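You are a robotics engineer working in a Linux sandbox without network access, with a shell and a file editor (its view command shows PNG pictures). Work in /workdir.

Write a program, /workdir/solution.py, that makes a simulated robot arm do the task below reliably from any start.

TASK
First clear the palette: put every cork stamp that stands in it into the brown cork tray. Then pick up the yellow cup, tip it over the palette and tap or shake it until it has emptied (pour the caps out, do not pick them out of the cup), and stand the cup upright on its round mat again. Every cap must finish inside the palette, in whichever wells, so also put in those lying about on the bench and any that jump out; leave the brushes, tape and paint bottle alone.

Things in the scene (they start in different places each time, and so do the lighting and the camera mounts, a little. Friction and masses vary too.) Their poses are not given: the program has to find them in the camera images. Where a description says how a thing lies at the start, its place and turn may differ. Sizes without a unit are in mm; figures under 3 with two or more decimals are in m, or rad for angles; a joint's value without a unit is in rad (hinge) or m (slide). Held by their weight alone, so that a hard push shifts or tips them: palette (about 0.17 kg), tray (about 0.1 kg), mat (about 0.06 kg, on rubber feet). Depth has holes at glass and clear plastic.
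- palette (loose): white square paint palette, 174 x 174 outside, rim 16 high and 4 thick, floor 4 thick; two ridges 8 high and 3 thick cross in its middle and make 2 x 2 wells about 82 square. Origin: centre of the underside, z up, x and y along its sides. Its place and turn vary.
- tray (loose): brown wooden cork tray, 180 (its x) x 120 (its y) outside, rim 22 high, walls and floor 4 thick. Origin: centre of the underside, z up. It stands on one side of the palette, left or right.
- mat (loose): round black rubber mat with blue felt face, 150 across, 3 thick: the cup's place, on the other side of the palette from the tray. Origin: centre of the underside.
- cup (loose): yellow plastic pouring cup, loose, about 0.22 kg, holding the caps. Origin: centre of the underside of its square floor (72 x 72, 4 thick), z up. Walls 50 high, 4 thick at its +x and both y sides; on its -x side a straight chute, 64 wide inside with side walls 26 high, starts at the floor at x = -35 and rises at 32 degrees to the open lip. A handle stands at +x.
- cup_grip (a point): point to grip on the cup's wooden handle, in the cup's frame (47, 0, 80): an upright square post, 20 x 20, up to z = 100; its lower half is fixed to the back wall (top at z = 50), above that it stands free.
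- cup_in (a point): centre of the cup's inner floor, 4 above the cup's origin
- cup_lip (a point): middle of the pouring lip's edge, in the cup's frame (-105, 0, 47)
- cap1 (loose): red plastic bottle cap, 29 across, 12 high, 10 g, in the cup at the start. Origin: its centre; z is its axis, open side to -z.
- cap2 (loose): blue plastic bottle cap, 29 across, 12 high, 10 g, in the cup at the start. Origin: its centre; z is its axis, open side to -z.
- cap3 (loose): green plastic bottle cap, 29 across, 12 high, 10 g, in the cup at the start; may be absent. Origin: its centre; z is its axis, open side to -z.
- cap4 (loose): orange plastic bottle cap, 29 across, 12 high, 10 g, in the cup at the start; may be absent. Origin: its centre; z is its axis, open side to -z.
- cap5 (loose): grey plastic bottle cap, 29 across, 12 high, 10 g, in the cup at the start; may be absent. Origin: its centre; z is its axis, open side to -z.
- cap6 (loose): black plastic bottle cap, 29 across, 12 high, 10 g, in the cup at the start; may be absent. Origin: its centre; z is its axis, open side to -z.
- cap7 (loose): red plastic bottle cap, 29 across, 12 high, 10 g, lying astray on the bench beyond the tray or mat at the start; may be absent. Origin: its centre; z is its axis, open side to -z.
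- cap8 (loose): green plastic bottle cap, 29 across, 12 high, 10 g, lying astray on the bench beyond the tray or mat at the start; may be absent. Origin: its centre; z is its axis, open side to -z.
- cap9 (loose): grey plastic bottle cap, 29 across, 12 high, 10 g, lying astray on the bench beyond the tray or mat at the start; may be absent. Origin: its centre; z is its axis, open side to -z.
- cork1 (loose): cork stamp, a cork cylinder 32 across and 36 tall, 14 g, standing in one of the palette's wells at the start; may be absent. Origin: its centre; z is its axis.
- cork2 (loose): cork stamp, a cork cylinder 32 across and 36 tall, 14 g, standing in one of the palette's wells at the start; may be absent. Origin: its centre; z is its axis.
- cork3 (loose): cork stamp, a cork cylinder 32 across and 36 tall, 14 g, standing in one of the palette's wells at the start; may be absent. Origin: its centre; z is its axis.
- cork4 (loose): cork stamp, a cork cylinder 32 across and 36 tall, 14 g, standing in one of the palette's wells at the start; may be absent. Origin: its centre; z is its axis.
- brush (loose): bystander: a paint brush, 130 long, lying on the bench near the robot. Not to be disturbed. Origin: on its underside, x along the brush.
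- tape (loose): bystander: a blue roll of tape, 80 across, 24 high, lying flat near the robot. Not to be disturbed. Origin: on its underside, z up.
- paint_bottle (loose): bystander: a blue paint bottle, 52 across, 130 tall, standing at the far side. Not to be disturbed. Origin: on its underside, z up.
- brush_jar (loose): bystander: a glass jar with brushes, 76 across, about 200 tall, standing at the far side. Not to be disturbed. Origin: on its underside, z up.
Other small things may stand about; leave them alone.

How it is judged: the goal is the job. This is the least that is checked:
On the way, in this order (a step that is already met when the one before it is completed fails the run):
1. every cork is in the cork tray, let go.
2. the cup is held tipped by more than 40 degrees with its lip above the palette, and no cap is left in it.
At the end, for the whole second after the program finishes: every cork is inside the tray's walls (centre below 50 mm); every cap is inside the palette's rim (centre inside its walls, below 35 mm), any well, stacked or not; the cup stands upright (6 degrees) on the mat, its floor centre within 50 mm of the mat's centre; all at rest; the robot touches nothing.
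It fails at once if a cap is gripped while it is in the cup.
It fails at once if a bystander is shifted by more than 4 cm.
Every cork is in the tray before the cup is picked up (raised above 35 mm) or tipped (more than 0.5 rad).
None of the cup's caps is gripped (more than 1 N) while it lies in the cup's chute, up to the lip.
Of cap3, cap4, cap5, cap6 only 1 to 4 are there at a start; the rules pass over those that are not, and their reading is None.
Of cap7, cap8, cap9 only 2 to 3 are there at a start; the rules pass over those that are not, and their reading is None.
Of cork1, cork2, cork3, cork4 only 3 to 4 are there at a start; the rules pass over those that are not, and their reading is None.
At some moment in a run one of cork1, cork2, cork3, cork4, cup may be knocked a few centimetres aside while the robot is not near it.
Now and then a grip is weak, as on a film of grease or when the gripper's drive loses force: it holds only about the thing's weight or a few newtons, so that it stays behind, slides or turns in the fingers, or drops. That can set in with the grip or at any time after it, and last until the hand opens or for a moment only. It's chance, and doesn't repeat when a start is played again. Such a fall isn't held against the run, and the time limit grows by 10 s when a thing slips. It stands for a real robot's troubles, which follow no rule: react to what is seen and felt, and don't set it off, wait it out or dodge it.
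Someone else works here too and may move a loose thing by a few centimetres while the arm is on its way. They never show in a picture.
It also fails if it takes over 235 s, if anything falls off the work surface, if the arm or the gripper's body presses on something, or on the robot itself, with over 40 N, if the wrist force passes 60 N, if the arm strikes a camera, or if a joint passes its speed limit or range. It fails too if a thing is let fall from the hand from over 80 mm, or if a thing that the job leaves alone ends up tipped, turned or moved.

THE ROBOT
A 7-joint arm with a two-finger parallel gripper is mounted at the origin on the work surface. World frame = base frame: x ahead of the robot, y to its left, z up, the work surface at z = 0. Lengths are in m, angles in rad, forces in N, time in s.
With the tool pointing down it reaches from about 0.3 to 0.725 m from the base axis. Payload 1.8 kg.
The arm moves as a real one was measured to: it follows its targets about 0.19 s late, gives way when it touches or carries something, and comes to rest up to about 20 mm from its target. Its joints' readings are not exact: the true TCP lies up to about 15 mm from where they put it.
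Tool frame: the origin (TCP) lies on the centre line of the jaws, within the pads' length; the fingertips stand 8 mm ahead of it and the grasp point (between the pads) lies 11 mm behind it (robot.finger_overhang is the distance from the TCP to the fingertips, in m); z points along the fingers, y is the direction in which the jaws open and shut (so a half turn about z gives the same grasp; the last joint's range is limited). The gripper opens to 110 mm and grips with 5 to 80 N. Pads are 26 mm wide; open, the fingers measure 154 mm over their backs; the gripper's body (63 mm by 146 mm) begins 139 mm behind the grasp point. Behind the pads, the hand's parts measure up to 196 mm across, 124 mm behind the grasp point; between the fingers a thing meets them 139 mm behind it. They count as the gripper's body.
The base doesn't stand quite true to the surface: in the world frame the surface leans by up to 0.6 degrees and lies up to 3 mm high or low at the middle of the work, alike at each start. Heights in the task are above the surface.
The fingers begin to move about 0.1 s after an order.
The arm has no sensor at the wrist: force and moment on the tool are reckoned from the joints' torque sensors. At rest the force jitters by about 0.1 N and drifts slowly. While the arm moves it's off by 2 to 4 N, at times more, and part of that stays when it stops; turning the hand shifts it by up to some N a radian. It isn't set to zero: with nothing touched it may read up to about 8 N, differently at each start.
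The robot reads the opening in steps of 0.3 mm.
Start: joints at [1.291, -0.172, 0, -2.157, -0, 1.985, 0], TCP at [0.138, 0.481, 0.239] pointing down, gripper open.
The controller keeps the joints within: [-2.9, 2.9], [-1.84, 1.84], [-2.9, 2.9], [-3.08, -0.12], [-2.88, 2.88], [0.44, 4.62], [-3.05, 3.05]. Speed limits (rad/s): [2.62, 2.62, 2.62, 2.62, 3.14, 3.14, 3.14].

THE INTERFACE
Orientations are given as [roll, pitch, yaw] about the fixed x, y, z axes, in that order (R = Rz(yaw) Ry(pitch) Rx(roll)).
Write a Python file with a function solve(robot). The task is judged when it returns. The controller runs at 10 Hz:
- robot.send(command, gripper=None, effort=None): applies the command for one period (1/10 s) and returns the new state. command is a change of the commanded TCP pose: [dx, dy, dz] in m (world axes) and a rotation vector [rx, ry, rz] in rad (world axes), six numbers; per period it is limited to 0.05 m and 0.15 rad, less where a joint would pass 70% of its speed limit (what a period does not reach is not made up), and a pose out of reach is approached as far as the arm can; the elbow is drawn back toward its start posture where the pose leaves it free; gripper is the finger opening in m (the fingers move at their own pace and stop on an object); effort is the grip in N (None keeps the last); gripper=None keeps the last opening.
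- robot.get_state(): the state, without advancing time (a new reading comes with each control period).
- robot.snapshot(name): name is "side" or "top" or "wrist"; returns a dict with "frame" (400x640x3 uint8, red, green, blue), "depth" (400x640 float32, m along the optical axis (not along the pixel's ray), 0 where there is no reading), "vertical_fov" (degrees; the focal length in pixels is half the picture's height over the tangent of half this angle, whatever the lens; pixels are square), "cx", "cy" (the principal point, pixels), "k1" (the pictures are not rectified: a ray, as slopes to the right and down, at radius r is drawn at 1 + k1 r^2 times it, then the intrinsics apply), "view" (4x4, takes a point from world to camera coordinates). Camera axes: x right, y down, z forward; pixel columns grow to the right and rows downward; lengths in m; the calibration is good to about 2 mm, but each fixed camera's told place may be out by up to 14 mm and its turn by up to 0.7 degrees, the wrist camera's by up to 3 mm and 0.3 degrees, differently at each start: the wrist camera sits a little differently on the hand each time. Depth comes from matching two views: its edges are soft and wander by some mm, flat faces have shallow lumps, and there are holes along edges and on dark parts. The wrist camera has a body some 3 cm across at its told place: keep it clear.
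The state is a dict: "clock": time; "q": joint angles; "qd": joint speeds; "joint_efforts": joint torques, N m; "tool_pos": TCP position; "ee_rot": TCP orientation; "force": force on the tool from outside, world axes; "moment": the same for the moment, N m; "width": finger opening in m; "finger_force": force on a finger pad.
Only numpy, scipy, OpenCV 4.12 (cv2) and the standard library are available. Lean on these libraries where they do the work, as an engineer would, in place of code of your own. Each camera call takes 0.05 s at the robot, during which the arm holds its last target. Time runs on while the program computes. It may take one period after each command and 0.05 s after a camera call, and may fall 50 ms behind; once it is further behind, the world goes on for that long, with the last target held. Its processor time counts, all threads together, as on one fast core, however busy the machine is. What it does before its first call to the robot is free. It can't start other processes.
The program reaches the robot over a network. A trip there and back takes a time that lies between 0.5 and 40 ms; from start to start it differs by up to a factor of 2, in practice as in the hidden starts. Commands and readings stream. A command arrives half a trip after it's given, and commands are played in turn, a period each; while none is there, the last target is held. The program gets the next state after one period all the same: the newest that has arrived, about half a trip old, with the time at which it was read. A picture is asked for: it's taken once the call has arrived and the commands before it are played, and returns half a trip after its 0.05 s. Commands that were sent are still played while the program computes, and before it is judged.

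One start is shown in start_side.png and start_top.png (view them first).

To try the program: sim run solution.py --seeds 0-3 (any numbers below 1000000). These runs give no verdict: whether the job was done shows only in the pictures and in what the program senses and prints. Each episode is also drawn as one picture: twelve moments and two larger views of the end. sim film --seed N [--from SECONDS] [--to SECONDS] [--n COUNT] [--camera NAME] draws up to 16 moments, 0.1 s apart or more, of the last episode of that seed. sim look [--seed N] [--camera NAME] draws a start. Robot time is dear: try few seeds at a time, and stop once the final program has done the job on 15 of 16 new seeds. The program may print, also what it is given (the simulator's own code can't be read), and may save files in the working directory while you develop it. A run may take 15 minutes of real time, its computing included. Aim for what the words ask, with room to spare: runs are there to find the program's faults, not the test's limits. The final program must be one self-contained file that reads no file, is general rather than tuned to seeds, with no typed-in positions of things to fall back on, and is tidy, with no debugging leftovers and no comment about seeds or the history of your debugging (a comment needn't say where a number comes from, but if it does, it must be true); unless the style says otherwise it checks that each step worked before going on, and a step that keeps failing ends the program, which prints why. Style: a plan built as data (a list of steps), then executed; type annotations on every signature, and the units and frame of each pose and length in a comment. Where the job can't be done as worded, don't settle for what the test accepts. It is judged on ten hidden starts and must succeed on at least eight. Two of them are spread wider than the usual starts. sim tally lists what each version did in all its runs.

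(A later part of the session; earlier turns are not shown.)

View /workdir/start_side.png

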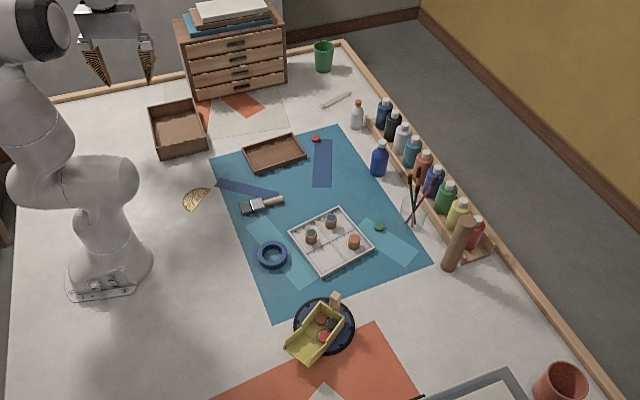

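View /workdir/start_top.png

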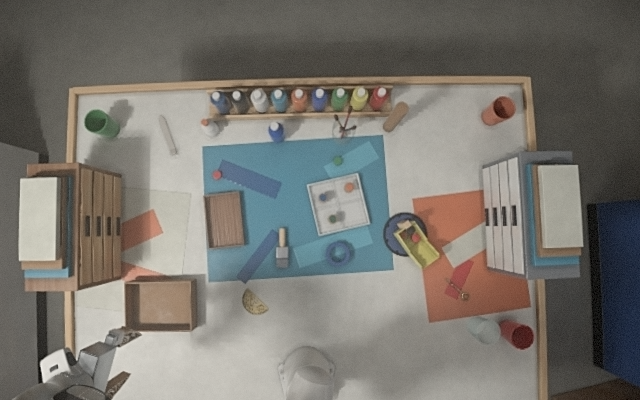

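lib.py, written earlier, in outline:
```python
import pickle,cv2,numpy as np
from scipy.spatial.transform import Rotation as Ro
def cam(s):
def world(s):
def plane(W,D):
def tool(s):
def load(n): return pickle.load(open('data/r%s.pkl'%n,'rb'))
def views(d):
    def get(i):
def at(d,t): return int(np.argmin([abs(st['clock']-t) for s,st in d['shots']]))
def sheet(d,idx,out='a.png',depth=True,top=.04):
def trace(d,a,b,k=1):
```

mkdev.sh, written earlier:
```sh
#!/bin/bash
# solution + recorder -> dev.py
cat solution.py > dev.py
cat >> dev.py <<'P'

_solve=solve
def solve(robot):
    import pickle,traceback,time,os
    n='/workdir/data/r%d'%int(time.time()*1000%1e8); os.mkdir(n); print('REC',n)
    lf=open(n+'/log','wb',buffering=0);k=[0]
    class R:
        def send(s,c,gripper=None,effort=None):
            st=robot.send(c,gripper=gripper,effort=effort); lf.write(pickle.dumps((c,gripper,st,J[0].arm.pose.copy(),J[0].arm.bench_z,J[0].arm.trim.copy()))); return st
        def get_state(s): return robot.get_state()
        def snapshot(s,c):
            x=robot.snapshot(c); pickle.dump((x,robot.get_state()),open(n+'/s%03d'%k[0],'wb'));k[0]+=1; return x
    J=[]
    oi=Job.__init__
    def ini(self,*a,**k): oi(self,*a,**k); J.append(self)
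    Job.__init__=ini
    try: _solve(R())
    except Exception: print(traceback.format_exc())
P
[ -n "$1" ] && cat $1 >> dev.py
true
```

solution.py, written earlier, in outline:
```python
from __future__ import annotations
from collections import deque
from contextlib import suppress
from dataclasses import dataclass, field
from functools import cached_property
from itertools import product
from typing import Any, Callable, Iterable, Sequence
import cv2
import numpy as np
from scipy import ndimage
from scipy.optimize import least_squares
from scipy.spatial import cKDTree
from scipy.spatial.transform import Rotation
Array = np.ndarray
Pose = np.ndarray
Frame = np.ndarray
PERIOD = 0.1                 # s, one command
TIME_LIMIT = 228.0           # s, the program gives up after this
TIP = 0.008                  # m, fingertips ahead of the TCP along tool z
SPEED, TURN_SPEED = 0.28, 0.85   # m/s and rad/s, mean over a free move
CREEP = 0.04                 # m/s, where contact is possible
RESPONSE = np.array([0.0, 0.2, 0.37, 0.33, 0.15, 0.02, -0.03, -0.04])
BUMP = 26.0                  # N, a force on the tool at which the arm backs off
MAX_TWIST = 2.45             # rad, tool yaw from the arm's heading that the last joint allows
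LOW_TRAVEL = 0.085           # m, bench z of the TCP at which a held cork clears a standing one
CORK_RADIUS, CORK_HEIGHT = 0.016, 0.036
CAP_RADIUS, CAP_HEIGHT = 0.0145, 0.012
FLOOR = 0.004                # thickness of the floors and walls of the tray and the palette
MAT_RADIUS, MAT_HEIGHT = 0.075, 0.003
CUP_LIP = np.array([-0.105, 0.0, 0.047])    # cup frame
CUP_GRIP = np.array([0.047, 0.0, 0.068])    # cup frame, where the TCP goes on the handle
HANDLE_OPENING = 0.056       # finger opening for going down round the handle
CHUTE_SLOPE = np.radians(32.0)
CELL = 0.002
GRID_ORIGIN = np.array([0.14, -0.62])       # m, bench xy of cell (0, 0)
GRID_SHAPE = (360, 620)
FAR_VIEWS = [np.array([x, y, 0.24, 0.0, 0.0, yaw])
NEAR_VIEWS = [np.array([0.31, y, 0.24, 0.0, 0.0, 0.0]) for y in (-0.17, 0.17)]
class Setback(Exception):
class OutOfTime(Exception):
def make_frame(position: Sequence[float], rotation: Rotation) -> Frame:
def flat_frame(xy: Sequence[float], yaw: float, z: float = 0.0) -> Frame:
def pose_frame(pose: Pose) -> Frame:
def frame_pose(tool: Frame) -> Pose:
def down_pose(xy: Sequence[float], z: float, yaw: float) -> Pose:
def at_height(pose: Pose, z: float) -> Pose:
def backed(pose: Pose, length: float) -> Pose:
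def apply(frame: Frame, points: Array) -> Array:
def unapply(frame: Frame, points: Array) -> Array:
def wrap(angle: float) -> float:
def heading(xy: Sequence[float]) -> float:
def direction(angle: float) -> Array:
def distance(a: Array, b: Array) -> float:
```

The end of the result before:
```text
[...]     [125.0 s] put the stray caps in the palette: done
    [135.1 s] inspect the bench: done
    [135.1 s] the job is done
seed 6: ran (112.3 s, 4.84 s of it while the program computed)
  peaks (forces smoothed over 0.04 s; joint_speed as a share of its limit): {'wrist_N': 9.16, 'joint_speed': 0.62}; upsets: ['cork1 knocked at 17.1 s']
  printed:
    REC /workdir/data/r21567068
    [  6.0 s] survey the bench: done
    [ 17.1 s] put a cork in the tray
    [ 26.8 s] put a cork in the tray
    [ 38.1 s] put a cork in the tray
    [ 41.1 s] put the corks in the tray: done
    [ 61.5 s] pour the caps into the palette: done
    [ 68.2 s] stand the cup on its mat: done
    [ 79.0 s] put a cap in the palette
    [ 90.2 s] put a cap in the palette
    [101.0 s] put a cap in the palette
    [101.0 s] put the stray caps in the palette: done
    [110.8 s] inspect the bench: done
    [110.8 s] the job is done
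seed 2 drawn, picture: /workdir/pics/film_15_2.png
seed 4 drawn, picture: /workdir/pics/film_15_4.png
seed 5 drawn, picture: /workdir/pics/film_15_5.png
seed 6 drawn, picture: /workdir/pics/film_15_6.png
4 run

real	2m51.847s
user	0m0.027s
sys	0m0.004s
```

```bash
cd /workdir; cat > ends.py <<'E'
import cv2,sys,numpy as np,glob,re
I=[]
for s in sys.argv[1:]:
    f=max(glob.glob('pics/film_*_%s.png'%s),key=lambda x:int(x.split('_')[1]))
    im=cv2.imread(f)[675:];t=cv2.resize(im[130:370,700:1120],None,fx=1.875,fy=1.875,interpolation=cv2.INTER_CUBIC)
    r=np.hstack([im[:,:600],t]);cv2.putText(r,'seed '+s,(610,30),0,1,(0,255,255),2);I.append(r)
cv2.imwrite('a.png',np.vstack(I))
E
python3 ends.py 2 4 5 6; python3 -c "
from lib import *
d=load('21567483');print([(i,round(st['clock'],1)) for i,(s,st) in enumerate(d['shots'])]);trace(d,97,114,4)
for n in (21567203,21566978,21567483,21567068):
  d=load(n);q=np.array([l[2]['q'] for l in d['log']]);print(q.min(0).round(2),q.max(0).round(2),np.abs([l[5] for l in d['log']]).max(0))"
```

View /workdir/a.png

```text
[(0, 0.1), (1, 2.1), (2, 4.2), (3, 6.0), (4, 7.8), (5, 10.4), (6, 15.6), (7, 21.1), (8, 26.2), (9, 31.6), (10, 37.0), (11, 42.6), (12, 48.3), (13, 53.3), (14, 55.5), (15, 58.3), (16, 62.7), (17, 66.3), (18, 68.4), (19, 75.0), (20, 80.7), (21, 84.6), (22, 87.2), (23, 93.3), (24, 101.6), (25, 109.6), (26, 115.8), (27, 121.2), (28, 127.0), (29, 129.1), (30, 130.9), (31, 132.7), (32, 135.1)]
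97.1 [ 0.722 -0.031  0.091  0.    -0.089] err [  6.2  -0.9 -15.1] trim [ 0. -2.  3.] F [ 3.1 -3.9  1.1] w 0.0379 ff 0.0
97.5 [ 0.722 -0.031  0.179  0.    -0.089] err [ -0.2  -0.8 -60.7] trim [-2. -2.  3.] F [ 3.  -4.  -2.2] w 0.0551 ff 0.0
97.9 [ 0.721 -0.037  0.235  0.    -0.179] err [ -0.7   3.8 -13.9] trim [-1. -1.  3.] F [ 2.3 -4.1  0.7] w 0.0551 ff 0.0
98.3 [ 0.717 -0.056  0.235  0.    -0.468] err [-0.2  9.5  0.5] trim [ 1. -0.  3.] F [ 2.7 -4.3  0.1] w 0.0551 ff 0.0
98.7 [ 0.71  -0.084  0.235  0.    -0.893] err [ 2.7 14.7 -1.1] trim [2. 1. 4.] F [ 3.5 -3.7 -0.3] w 0.0551 ff 0.0
99.1 [ 0.703 -0.117  0.235  0.    -1.389] err [ 5.3 17.4 -0.2] trim [2. 1. 5.] F [ 3.3 -5.6 -0.1] w 0.0551 ff 0.0
99.5 [ 0.696 -0.15   0.235  0.    -1.891] err [ 7.3 18.4  1.8] trim [-0.  1.  4.] F [ 2.5 -6.5 -0.3] w 0.0551 ff 0.0
99.9 [ 0.69  -0.179  0.235  0.    -2.332] err [ 4.7 15.3 -0.5] trim [-2.  2.  3.] F [ 1.8 -6.8 -0.5] w 0.0551 ff 0.0
100.3 [ 0.685 -0.199  0.235  0.    -2.648] err [ 1.9 11.1 -1.3] trim [-2.  1.  4.] F [ 0.6 -6.5  0.3] w 0.0551 ff 0.0
100.7 [ 0.683 -0.208  0.202  0.    -2.772] err [-0.5  3.6 29. ] trim [-1.  0.  5.] F [-0.1 -6.9  1.2] w 0.0551 ff 0.0
101.1 [ 0.683 -0.208  0.117  0.    -2.772] err [-0.5  2.3 43. ] trim [-2.  0.  5.] F [-0.7 -7.  -0.8] w 0.0551 ff 0.0
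101.5 [ 0.683 -0.208  0.11   0.    -2.772] err [-3.8  6.6 -2. ] trim [-0. -2.  5.] F [-0.4 -7.4 -1. ] w 0.0551 ff 0.0
102.1 [ 0.662 -0.217  0.089  0.    -2.775] err [17.1 12.1 17.7] trim [ 1. -6.  6.] F [-0.7 -6.6  0.4] w 0.0551 ff 0.0
102.5 [ 0.653 -0.221  0.038  0.    -2.777] err [ 2.6 -2.2 25.6] trim [-1. -4.  7.] F [ 0.2 -7.1 -1.3] w 0.0551 ff 0.0
102.9 [ 0.653 -0.221  0.036  0.    -2.777] err [-4.1  4.7  3.7] trim [ 2. -7.  4.] F [ 0.2 -6.9 -0.5] w 0.0551 ff 0.0
103.3 [ 0.653 -0.221  0.036  0.    -2.777] err [-3.7  0.8  2.6] trim [ 4. -9.  1.] F [-1.  -6.5 -0.1] w 0.0551 ff 0.0
103.7 [ 0.653 -0.221  0.028  0.    -2.777] err [-3.3  1.6  6.7] trim [  8. -10.   0.] F [-0.2 -6.4 -0.1] w 0.0551 ff 0.0
104.1 [ 0.653 -0.221  0.013  0.    -2.777] err [-1.7  0.4  8.1] trim [ 10. -11.   0.] F [-1.1 -7.  -0.4] w 0.0551 ff 0.0
104.5 [ 0.653 -0.221  0.005  0.    -2.777] err [ 0.5 -0.3  3.2] trim [ 10. -11.   1.] F [-0.7 -6.9  1.3] w 0.0551 ff 0.8
104.9 [ 0.653 -0.221  0.005  0.    -2.777] err [ 1.1 -0.4  3.1] trim [  9. -10.  -3.] F [-0.7 -6.4  1.7] w 0.0551 ff 1.4
105.3 [ 0.653 -0.221  0.01   0.    -2.777] err [ 1.2 -0.5 -2. ] trim [  9. -10.  -4.] F [-1.1 -6.3  2.1] w 0.0551 ff 1.5
105.7 [ 0.653 -0.221  0.01   0.    -2.777] err [ 1.4 -0.4 -1.9] trim [  9. -10.  -4.] F [-0.3 -7.   1. ] w 0.0258 ff 20.6
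106.1 [ 0.653 -0.221  0.065  0.    -2.777] err [  7.2  -2.4 -48.5] trim [  7. -10.  -2.] F [-0.3 -7.7 -1.4] w 0.0261 ff 7.7
106.5 [ 0.653 -0.221  0.09   0.    -2.777] err [  9.   -2.3 -12. ] trim [ 1. -8. -1.] F [ 0.5 -5.7  0.6] w 0.0261 ff 7.7
106.9 [ 0.652 -0.216  0.115  0.    -2.715] err [  3.   -5.7 -15.6] trim [-2. -7.  2.] F [-0.  -7.2 -0.6] w 0.0261 ff 7.7
107.3 [ 0.646 -0.188  0.115  0.    -2.411] err [ 10.3 -17.5  -1.9] trim [-5. -8.  6.] F [ 0.4 -7.5 -1.5] w 0.0261 ff 7.7
107.7 [ 0.636 -0.145  0.115  0.    -1.952] err [  6.8 -23.1  -1.1] trim [-8. -8.  7.] F [ 1.4 -6.4 -0.6] w 0.0261 ff 7.7
108.1 [ 0.625 -0.098  0.115  0.    -1.447] err [  3.1 -23.    1.6] trim [-7. -9.  6.] F [ 2.7 -6.5 -0.9] w 0.0261 ff 7.7
108.5 [ 0.615 -0.058  0.115  0.    -1.006] err [  1.8 -20.    0.3] trim [-5. -9.  6.] F [ 3.2 -6.4 -0.7] w 0.0261 ff 7.7
108.9 [ 0.609 -0.033  0.115  0.    -0.739] err [  0.  -10.7   0.4] trim [-3. -9.  6.] F [ 4.  -5.2 -0.9] w 0.0261 ff 7.7
109.3 [ 0.609 -0.03   0.1    0.    -0.705] err [-1.8 -0.5 11.4] trim [-1. -8.  5.] F [ 4.3 -5.6 -0.1] w 0.0261 ff 7.7
109.9 [ 0.609 -0.032  0.1    0.    -0.726] err [-4.3 -0.9  2.9] trim [-1. -8.  5.] F [ 3.  -5.8 -0.7] w 0.0261 ff 7.7
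110.3 [ 0.611 -0.068  0.094  0.    -1.104] err [-4.5 17.1  6.2] trim [ 2. -4.  2.] F [ 2.6 -5.6 -1. ] w 0.0261 ff 7.7
110.7 [ 0.614 -0.112  0.087  0.    -1.561] err [-9.8 17.   3.9] trim [ 6. -2.  0.] F [ 2.  -6.  -0.4] w 0.0261 ff 7.7
111.1 [ 0.615 -0.121  0.048  0.    -1.658] err [-3.6  0.8 28.2] trim [11. -0.  1.] F [ 2.3 -7.9  0.3] w 0.0261 ff 7.7
111.5 [ 0.615 -0.121  0.04   0.    -1.658] err [-0.2  3.1 -3.9] trim [11. -3.  1.] F [ 2.2 -7.4 -1.9] w 0.0261 ff 7.7
111.9 [ 0.615 -0.121  0.029  0.    -1.658] err [3.1 0.2 8.7] trim [10. -4.  3.] F [ 1.5 -6.  -0.8] w 0.0261 ff 7.7
112.3 [ 0.615 -0.121  0.018  0.    -1.658] err [3.4 0.3 7.3] trim [ 7. -4.  1.] F [ 1.1 -7.4 -0.1] w 0.0261 ff 7.7
112.7 [ 0.615 -0.121  0.018  0.    -1.658] err [ 1.8  0.4 -0.4] trim [ 5. -4.  0.] F [ 2.4 -7.  -0.1] w 0.0356 ff 0.0
113.1 [ 0.615 -0.121  0.037  0.    -1.658] err [  2.1   0.2 -19.3] trim [ 4. -4.  1.] F [ 2.5 -6.7  0.1] w 0.0382 ff 0.0
113.5 [ 0.615 -0.121  0.085  0.    -1.658] err [  6.8  -0.9 -26.4] trim [ 2. -4.  2.] F [ 3.2 -6.9 -0.7] w 0.0382 ff 0.0
113.9 [ 0.616 -0.053  0.089  0.    -1.648] err [  2.9 -55.   -3.7] trim [-2. -3.  3.] F [ 1.1 -8.6 -0.6] w 0.0548 ff 0.0
[-0.71 -0.84 -0.42 -2.65 -0.28  1.72 -1.02] [ 1.29  0.64  0.42 -1.44  1.34  2.59  2.45] [0.0142 0.0106 0.0179 0.034  0.0381 0.0205]
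[-0.71 -0.81 -0.42 -2.64 -0.12  1.6  -1.23] [ 1.29  0.72  0.41 -1.46  1.01  2.55  1.62] [0.0124 0.0112 0.0158 0.0482 0.0281 0.028 ]
[-0.75 -0.81 -0.42 -2.64 -0.18  1.73 -0.9 ] [ 1.29  0.86  0.41 -0.97  1.54  2.52  2.46] [0.016  0.016  0.0162 0.0325 0.0454 0.0268]
[-0.66 -0.81 -0.42 -2.62 -1.37  1.74 -1.53] [ 1.29  0.71  0.41 -1.31  0.23  2.5   1.36] [0.014  0.0099 0.0157 0.032  0.033  0.027 ]
```

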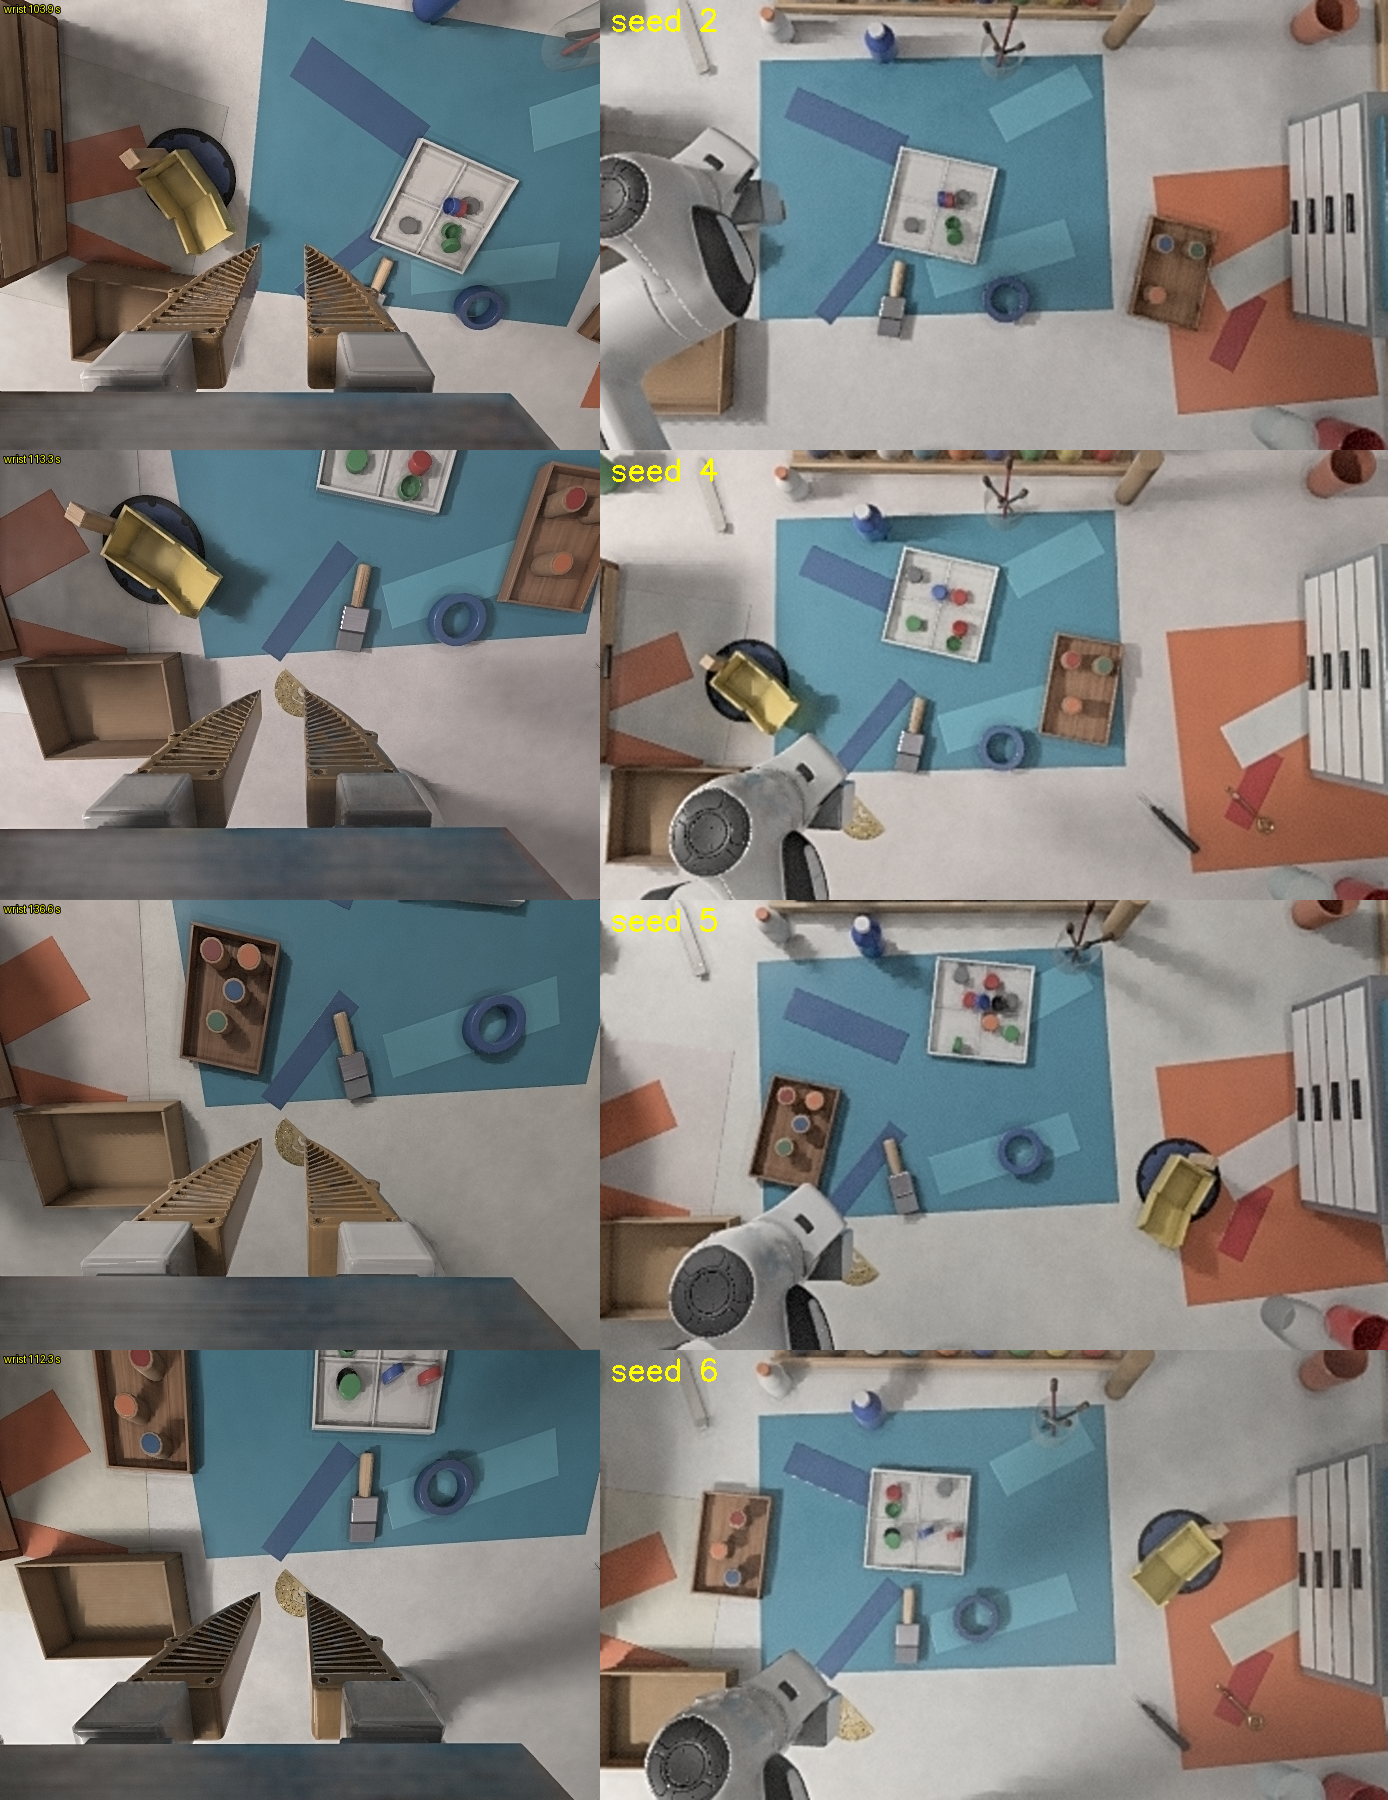

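```bash
cd /workdir; python3 -c "
from lib import *
for n in (21567203,21566978,21567483,21567068,21269561,21269510,21269768):
  d=load(n);prev=None;o=[]
  for l in d['log']:
    s=l[2];k=(round(s['finger_force']/4)*4) if l[1]==0 and s['width']>.005 else None
    if k!=prev and k not in(None,0): o.append((round(s['clock'],1),k,round(s['width']*1e3)))
    prev=k
  print(o)"
cat > f_spill.py <<'E'

_pp=Pour.pose
def _p(self,job,held,degrees,z,back=0.0): return _pp(self,job,held,degrees,z+0.012,back-0.085)
Pour.pose=_p
E
cat > f_drop.py <<'E'

_st=Arm.step; _n=[0]
def _s(self,pose,adapt=True):
    if _n[0]==0 and self.effort==60 and self.opening==0 and COND:
        _n[0]=1; print('INJECT',self.state['clock'])
        for i in range(4): self.state=self.robot.send([0]*6,gripper=.07,effort=60)
    _st(self,pose,adapt)
Arm.step=_s
E
sed 's/COND/abs(pose[3])>0.95/' f_drop.py > f_d1.py
cat > f_weak.py <<'E'

_st=Arm.step; _n=[0]
def _s(self,pose,adapt=True):
    e=self.effort
    if _n[0]==0 and e==60 and self.opening==0 and abs(pose[3])>0.7: _n[0]=1; print('INJECT',self.state['clock'])
    if _n[0]==1 and self.opening>0: _n[0]=2
    if _n[0]==1:
        send=self.robot.send; self.robot.send=lambda c,gripper,effort: send(c,gripper=gripper,effort=5)
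        try: _st(self,pose,adapt)
        finally: self.robot.send=send
    else: _st(self,pose,adapt)
Arm.step=_s
E
for f in spill d1 weak; do ./mkdev.sh f_$f.py; cp dev.py dev_$f.py; done
sim run dev_spill.py --seeds 7 > o1 & sim run dev_d1.py --seeds 8 > o2 & sim run dev_weak.py --seeds 9 > o3; wait; cat o1 o2 o3
```

```text
[(10.9, 20, 29), (21.4, 20, 29), (32.9, 20, 29), (36.5, 20, 28), (48.2, 60, 17), (74.9, 20, 24), (87.0, 20, 24)]
[(11.4, 20, 29), (21.9, 20, 29), (32.0, 20, 29), (47.0, 60, 18), (73.0, 20, 26), (84.4, 20, 26), (84.6, 12, 25), (95.2, 20, 24)]
[(12.9, 20, 29), (23.9, 20, 29), (34.4, 20, 29), (45.5, 20, 29), (61.3, 60, 18), (91.2, 20, 26), (105.6, 20, 26), (105.8, 8, 26), (118.7, 20, 24)]
[(10.7, 20, 29), (21.5, 20, 29), (31.8, 20, 29), (46.8, 60, 18), (72.9, 20, 26), (83.5, 20, 26), (94.4, 20, 26)]
[(10.8, 20, 29), (22.7, 20, 29), (27.1, 12, 29), (27.4, 20, 28), (33.8, 20, 28), (49.8, 60, 17), (75.9, 20, 24), (87.7, 20, 24)]
[(11.0, 20, 29), (11.2, 12, 29), (21.6, 20, 28), (31.8, 20, 28), (55.9, 60, 17), (88.3, 20, 24), (88.5, 12, 26), (88.6, 8, 26), (99.1, 20, 24), (105.1, 20, 24)]
[(10.8, 20, 29), (21.2, 20, 29), (31.5, 20, 29)]
seed 7: ran (140.36 s, 5.55 s of it while the program computed)
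  peaks (forces smoothed over 0.04 s; joint_speed as a share of its limit): {'wrist_N': 7.0, 'joint_speed': 0.54}; upsets: ['cork2 knocked at 29.2 s']
  printed:
    REC /workdir/data/r21764585
    [  6.0 s] survey the bench: done
    [ 17.3 s] put a cork in the tray
    [ 28.1 s] put a cork in the tray
    [ 40.2 s] put a cork in the tray
    [ 44.0 s] put the corks in the tray: done
    [ 62.9 s] pour the caps into the palette: done
    [ 69.0 s] stand the cup on its mat: done
    [ 80.7 s] put a cap in the palette
    [ 92.4 s] put a cap in the palette
    [ 98.5 s] put the stray caps in the palette: the fingers came down on something beside the cap
    [104.0 s] put the stray caps in the palette: the fingers came down on something beside the cap
    [109.8 s] put the stray caps in the palette: the cap did not come up with the fingers
    [119.3 s] put a cap in the palette
    [129.1 s] put a cap in the palette
    [129.1 s] put the stray caps in the palette: done
    [138.8 s] inspect the bench: done
    [138.8 s] the job is done
seed 7 drawn, picture: /workdir/pics/film_18_7.png
1 run
seed 8: ran (129.96 s, 5.22 s of it while the program computed)
  peaks (forces smoothed over 0.04 s; joint_speed as a share of its limit): {'wrist_N': 6.15, 'joint_speed': 0.69}; upsets: ['tray was moved 16 mm at 12.4 s', 'cup knocked at 13.5 s']
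  printed:
    REC /workdir/data/r21764550
    [  5.9 s] survey the bench: done
    [ 17.9 s] put a cork in the tray
    [ 28.5 s] put a cork in the tray
    [ 39.6 s] put a cork in the tray
    [ 42.7 s] put the corks in the tray: done
    INJECT 54.6333
    [ 58.9 s] pour the caps into the palette: the grip on the cup went weak
    [ 77.6 s] pour the caps into the palette: done
    [ 83.2 s] stand the cup on its mat: done
    [ 93.9 s] put a cap in the palette
    [107.2 s] put a cap in the palette
    [118.8 s] put a cap in the palette
    [118.8 s] put the stray caps in the palette: done
    [128.4 s] inspect the bench: done
    [128.4 s] the job is done
seed 8 drawn, picture: /workdir/pics/film_16_8.png
1 run
seed 9: ran (22.12 s, 2.49 s of it while the program computed)
  peaks (forces smoothed over 0.04 s; joint_speed as a share of its limit): {'wrist_N': 1.91, 'joint_speed': 0.37}
  printed:
    REC /workdir/data/r21764674
    [ 10.6 s] survey the bench: found 1 of the 2 dishes, and the cup in 4 pictures
    [ 20.8 s] survey the bench: found 1 of the 2 dishes, and the cup in 3 pictures
    [ 20.8 s] giving up after 2 tries to survey the bench; the last: found 1 of the 2 dishes, and the cup in 3 pictures
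seed 9 drawn, picture: /workdir/pics/film_17_9.png
1 run
```

```bash
cd /workdir; python3 ends.py 7 8; cp a.png b.png; python3 -c "
from lib import *
import solution as S,glob
d=load(21764585);i=at(d,69);print([(i,round(st['clock'],1)) for i,(s,st) in enumerate(d['shots'])]);sheet(d,[i+2,at(d,94),at(d,100),at(d,106)]);trace(d,94,110,3)
for n in sorted(glob.glob('data/r*[0-9]')):
  d=load(n[6:]);v=views(d)(2);P=v.points;m=v.valid&(P[...,2]>.008)&(P[...,2]<.02)&(abs(P[...,1])<.25)&(P[...,0]>.48)&(P[...,0]<.72)
  print(n,np.percentile(v.hsv[m][:,1],[10,30,50,70]),[ (x.shape.name,round(x.score,2)) for i in (1,2,3) for x in [views(d)(i).find_dish(s) for s in (S.PALETTE,S.TRAY)] if x])
d=load(21764674);v=views(d)(2)
cv2.imwrite('c.png',np.hstack([d['shots'][2][0]['frame'][...,::-1],cv2.applyColorMap(v.hsv[...,1]*2,cv2.COLORMAP_TURBO)]))
"; sim film --seed 8 --from 54 --to 66 --n 12
```

View /workdir/a.png

View /workdir/b.png

View /workdir/c.png

```text
[(0, 0.1), (1, 2.1), (2, 4.2), (3, 6.0), (4, 8.2), (5, 13.6), (6, 19.2), (7, 24.9), (8, 30.6), (9, 36.8), (10, 41.6), (11, 44.0), (12, 45.9), (13, 50.2), (14, 51.9), (15, 54.0), (16, 60.5), (17, 64.7), (18, 69.0), (19, 71.6), (20, 76.9), (21, 83.0), (22, 89.0), (23, 93.6), (24, 99.4), (25, 104.9), (26, 110.8), (27, 115.6), (28, 120.9), (29, 125.6), (30, 130.9), (31, 132.9), (32, 134.7), (33, 136.5), (34, 138.8)]
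94.2 [0.424 0.018 0.101 0.    0.476] err [-14.6  -0.2   8.9] trim [-2. -4.  3.] F [ 0.8 -4.   0.4] w 0.0430 ff 0.0
94.5 [0.441 0.025 0.089 0.    0.849] err [-25.   -4.4  13.4] trim [ 2. -5.  2.] F [-0.9 -3.4  1.1] w 0.0430 ff 0.0
94.8 [0.452 0.029 0.078 0.    1.105] err [-17.1  -4.7  11.8] trim [ 5. -6.  2.] F [ 0.6 -3.6  0.3] w 0.0430 ff 0.0
95.0 [0.453 0.029 0.041 0.    1.124] err [-4.6 -4.  30. ] trim [ 8. -4.  1.] F [ 1.  -3.1  0.7] w 0.0430 ff 0.0
95.3 [0.453 0.029 0.036 0.    1.124] err [-1.5 -5.2  3. ] trim [ 9. -2.  1.] F [ 0.3 -2.9 -0.2] w 0.0430 ff 0.0
95.7 [0.453 0.029 0.032 0.    1.124] err [ 0.3 -2.2  3.5] trim [10.  1.  0.] F [ 0.8 -3.1  0.7] w 0.0430 ff 0.0
96.0 [0.453 0.029 0.021 0.    1.124] err [ 3.3  1.3 12.1] trim [ 8.  1. -0.] F [ 0.5 -3.6  1. ] w 0.0430 ff 0.0
96.2 [0.453 0.029 0.009 0.    1.124] err [ 2.5  1.  10.2] trim [ 6.  0. -2.] F [ 1.2 -1.9 -0.3] w 0.0430 ff 0.0
96.5 [0.453 0.029 0.017 0.    1.124] err [ 4.4  0.8 -1.9] trim [ 5.  0. -2.] F [ 0.5 -2.8  5.3] w 0.0430 ff 2.5
96.8 [0.453 0.029 0.036 0.    1.124] err [  5.3   0.8 -19.7] trim [ 3. -0. -3.] F [ 0.8 -3.   1.7] w 0.0430 ff 0.9
97.2 [0.453 0.029 0.082 0.    1.124] err [  2.4   0.8 -42.7] trim [ 1. -1. -1.] F [ 1.7 -3.  -1.2] w 0.0430 ff 0.0
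97.5 [0.453 0.029 0.085 0.    1.124] err [ 3.7  1.7 -4.5] trim [ 0. -1. -1.] F [ 0.6 -3.2  0.9] w 0.0537 ff 0.0
97.8 [0.453 0.029 0.09  0.    1.124] err [ 2.2  1.5 -7.2] trim [ 0. -1. -1.] F [ 1.2 -3.5  0.8] w 0.0560 ff 0.0
98.0 [0.453 0.029 0.131 0.    1.124] err [ -1.7   0.8 -37.9] trim [-0. -2.  1.] F [ 1.  -2.1 -1.2] w 0.0560 ff 0.0
98.3 [0.453 0.029 0.164 0.    1.124] err [  1.6   0.9 -25.1] trim [-0. -2.  2.] F [ 1.  -3.5  0.6] w 0.0560 ff 0.0
98.7 [0.449 0.021 0.149 0.    1.124] err [ 4.4  8.3 14. ] trim [-1. -3.  2.] F [ 0.5 -3.8  0.9] w 0.0453 ff 0.0
99.0 [0.44  0.003 0.111 0.    1.124] err [ 0.9 13.3 29.6] trim [-0. -3.  3.] F [ 0.2 -2.3 -0. ] w 0.0430 ff 0.0
99.2 [0.44  0.002 0.11  0.    1.124] err [-5.8  2.3  2.2] trim [ 3. -3.  2.] F [ 1.3 -3.5 -1.1] w 0.0430 ff 0.0
99.8 [0.442 0.005 0.106 0.    1.22 ] err [-3.9 -0.4  6. ] trim [ 4. -5.  1.] F [ 0.9 -3.3  0.4] w 0.0528 ff 0.0
100.1 [0.448 0.016 0.093 0.    1.569] err [-5.2 -9.6 13.6] trim [ 5. -5. -1.] F [ 1.2 -3.1  0.9] w 0.0551 ff 0.0
100.4 [0.452 0.025 0.08  0.    1.866] err [-6.3 -6.2  9.6] trim [ 6. -5. -1.] F [-0.3 -2.1  0.4] w 0.0551 ff 0.0
100.7 [0.453 0.026 0.042 0.    1.896] err [-1.3 -0.8 28.3] trim [ 8. -5. -1.] F [-0.4 -1.4  1.9] w 0.0551 ff 0.0
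101.0 [0.453 0.026 0.036 0.    1.896] err [ 0.4 -0.9  2.5] trim [ 7. -4. -1.] F [-0.  -2.2  0.1] w 0.0551 ff 0.0
101.3 [0.453 0.026 0.032 0.    1.896] err [ 1.5 -0.9  2. ] trim [ 7. -4. -1.] F [-0.5 -2.3  1.2] w 0.0551 ff 0.0
101.6 [0.453 0.026 0.021 0.    1.896] err [ 2.2 -0.7 10.7] trim [ 5. -3. -1.] F [-0.4 -1.7  0.6] w 0.0551 ff 0.0
101.9 [0.453 0.026 0.009 0.    1.896] err [-0.3 -0.3 10. ] trim [ 5. -3. -2.] F [ 0.3 -1.8  0.4] w 0.0551 ff 0.0
102.2 [0.453 0.026 0.017 0.    1.896] err [ 2.4  0.6 -2.3] trim [ 5. -3. -2.] F [-0.9 -2.   5.1] w 0.0551 ff 2.4
102.5 [0.453 0.026 0.036 0.    1.896] err [  3.2   1.1 -20. ] trim [ 4. -3. -2.] F [-0.3 -2.4  2.8] w 0.0551 ff 1.0
102.8 [0.453 0.026 0.082 0.    1.896] err [  2.4   1.7 -42.4] trim [ 3. -4. -1.] F [-0.6 -1.1 -0.2] w 0.0551 ff 0.0
103.1 [0.453 0.026 0.085 0.    1.896] err [ 4.7  1.3 -4.4] trim [ 2. -4. -1.] F [-0.5 -1.8  0.8] w 0.0560 ff 0.0
103.4 [0.453 0.026 0.103 0.    1.896] err [  2.7   0.8 -20. ] trim [-0. -5.  1.] F [ 0.4 -2.  -0.5] w 0.0560 ff 0.0
103.7 [0.453 0.026 0.144 0.    1.896] err [ -0.5   0.2 -36.3] trim [ 0. -5.  2.] F [-0.6 -2.3 -0.6] w 0.0560 ff 0.0
104.0 [0.453 0.026 0.165 0.    1.896] err [  1.5  -0.1 -12.8] trim [-0. -5.  3.] F [ 0.3 -1.4  1. ] w 0.0560 ff 0.0
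104.3 [0.458 0.009 0.134 0.    1.896] err [-5.6 13.1 27.1] trim [-1. -5.  4.] F [-0.  -1.4  1.3] w 0.0551 ff 0.0
104.6 [ 0.463 -0.003  0.11   0.     1.896] err [-8.9  8.6 19.2] trim [ 1. -4.  3.] F [ 0.6 -2.1  0.5] w 0.0551 ff 0.0
104.9 [ 0.463 -0.003  0.11   0.     1.896] err [-5.3  2.   0.7] trim [ 3. -4.  3.] F [-0.3 -1.9 -0.5] w 0.0551 ff 0.0
105.4 [0.456 0.017 0.087 0.    2.088] err [  3.5 -16.7  21.9] trim [ 6. -6.  1.] F [-0.6 -2.4 -0. ] w 0.0551 ff 0.0
105.7 [0.454 0.024 0.047 0.    2.152] err [ 1.3 -5.3 32.5] trim [ 6. -5.  1.] F [-0.1 -1.7  0.4] w 0.0551 ff 0.0
106.0 [0.454 0.024 0.036 0.    2.152] err [-2.  -1.5  5.7] trim [ 6. -4.  1.] F [-0.6 -2.  -0.3] w 0.0551 ff 0.0
106.3 [0.454 0.024 0.032 0.    2.152] err [-0.2 -1.3  3.8] trim [ 7. -3. -0.] F [ 0.1 -1.3  0.5] w 0.0551 ff 0.0
106.6 [0.454 0.024 0.021 0.    2.152] err [ 1.8 -0.4 11.4] trim [ 6. -3. -1.] F [-0.2 -2.8  1.6] w 0.0551 ff 0.0
106.9 [0.454 0.024 0.009 0.    2.152] err [-0.  -0.   9.5] trim [ 6. -3. -2.] F [-0.9 -1.8  0.5] w 0.0551 ff 0.0
107.2 [0.454 0.024 0.017 0.    2.152] err [ 2.2  0.2 -2.6] trim [ 5. -3. -2.] F [-1.4 -2.5  4. ] w 0.0551 ff 2.4
107.5 [0.454 0.024 0.017 0.    2.152] err [ 3.   0.5 -1.6] trim [ 5. -3. -2.] F [ 0.6 -2.   2.4] w 0.0321 ff 1.4
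107.8 [0.454 0.024 0.017 0.    2.152] err [5.3 1.  0.5] trim [ 5. -3. -2.] F [ 0.3 -1.9  1.3] w 0.0006 ff 1.0
108.1 [0.454 0.024 0.053 0.    2.152] err [  4.7   0.9 -34.3] trim [ 2. -3. -2.] F [-0.2 -1.7 -2.1] w 0.0006 ff 0.0
108.4 [0.454 0.024 0.085 0.    2.152] err [  2.8   0.  -29.3] trim [ 1. -3. -2.] F [ 0.4 -2.   0.3] w 0.0006 ff 0.0
108.7 [0.454 0.024 0.085 0.    2.152] err [ 3.4 -0.2 -2.3] trim [ 1. -3. -1.] F [-0.5 -1.3 -0.5] w 0.0511 ff 0.0
109.0 [0.454 0.024 0.085 0.    2.152] err [ 2.4 -0.3 -2.5] trim [ 1. -3. -1.] F [-0.4 -1.8 -0.8] w 0.0560 ff 0.0
109.3 [0.454 0.024 0.118 0.    2.152] err [ -0.2  -0.4 -33.6] trim [-1. -3.  1.] F [-1.  -2.4 -1.6] w 0.0560 ff 0.0
109.6 [0.454 0.024 0.156 0.    2.152] err [  1.1  -1.2 -32.4] trim [ 0. -3.  2.] F [ 0.2 -1.7 -1. ] w 0.0560 ff 0.0
109.9 [0.456 0.022 0.16  0.    2.152] err [-0.1  0.3 -0.4] trim [-1. -2.  2.] F [-1.4 -1.4  0.8] w 0.0560 ff 0.0
data/r21269510 [ 5. 10. 16. 21.] [('palette', 0.8), ('tray', 0.54), ('palette', 0.56), ('tray', 0.5), ('palette', 0.78), ('tray', 0.55)]
data/r21269561 [ 4.  11.  18.  41.4] [('palette', 0.83), ('palette', 0.73), ('tray', 0.57), ('palette', 0.62), ('tray', 0.54)]
data/r21269768 [ 3.  8. 18. 71.] [('palette', 0.79), ('tray', 0.65), ('palette', 0.72), ('tray', 0.43), ('palette', 0.84), ('tray', 0.45)]
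data/r21566978 [ 3.  8. 18. 69.] [('palette', 0.79), ('tray', 0.65), ('palette', 0.73), ('tray', 0.42), ('palette', 0.86), ('tray', 0.47)]
data/r21567068 [ 3.   9.  17.5 42.1] [('palette', 0.86), ('tray', 0.87), ('palette', 0.7), ('tray', 0.85), ('palette', 0.81)]
data/r21567203 [ 4. 12. 18. 42.] [('palette', 0.83), ('palette', 0.74), ('tray', 0.57), ('palette', 0.61), ('tray', 0.54)]
data/r21567483 [ 4. 10. 25. 67.] [('palette', 0.84), ('tray', 0.68), ('palette', 0.67), ('palette', 0.81), ('tray', 0.63)]
data/r21764550 [ 7. 17. 60. 88.] [('palette', 0.72), ('tray', 0.62), ('palette', 0.61), ('tray', 0.74), ('palette', 0.65)]
data/r21764585 [ 3.  9. 16. 48.] [('palette', 0.63), ('tray', 0.5), ('palette', 0.57), ('tray', 0.55), ('palette', 0.63), ('tray', 0.52)]
data/r21764674 [ 5. 15. 37. 66.] [('palette', 0.79), ('palette', 0.56), ('palette', 0.74)]
picture: /workdir/pics/part_4_8.png
```

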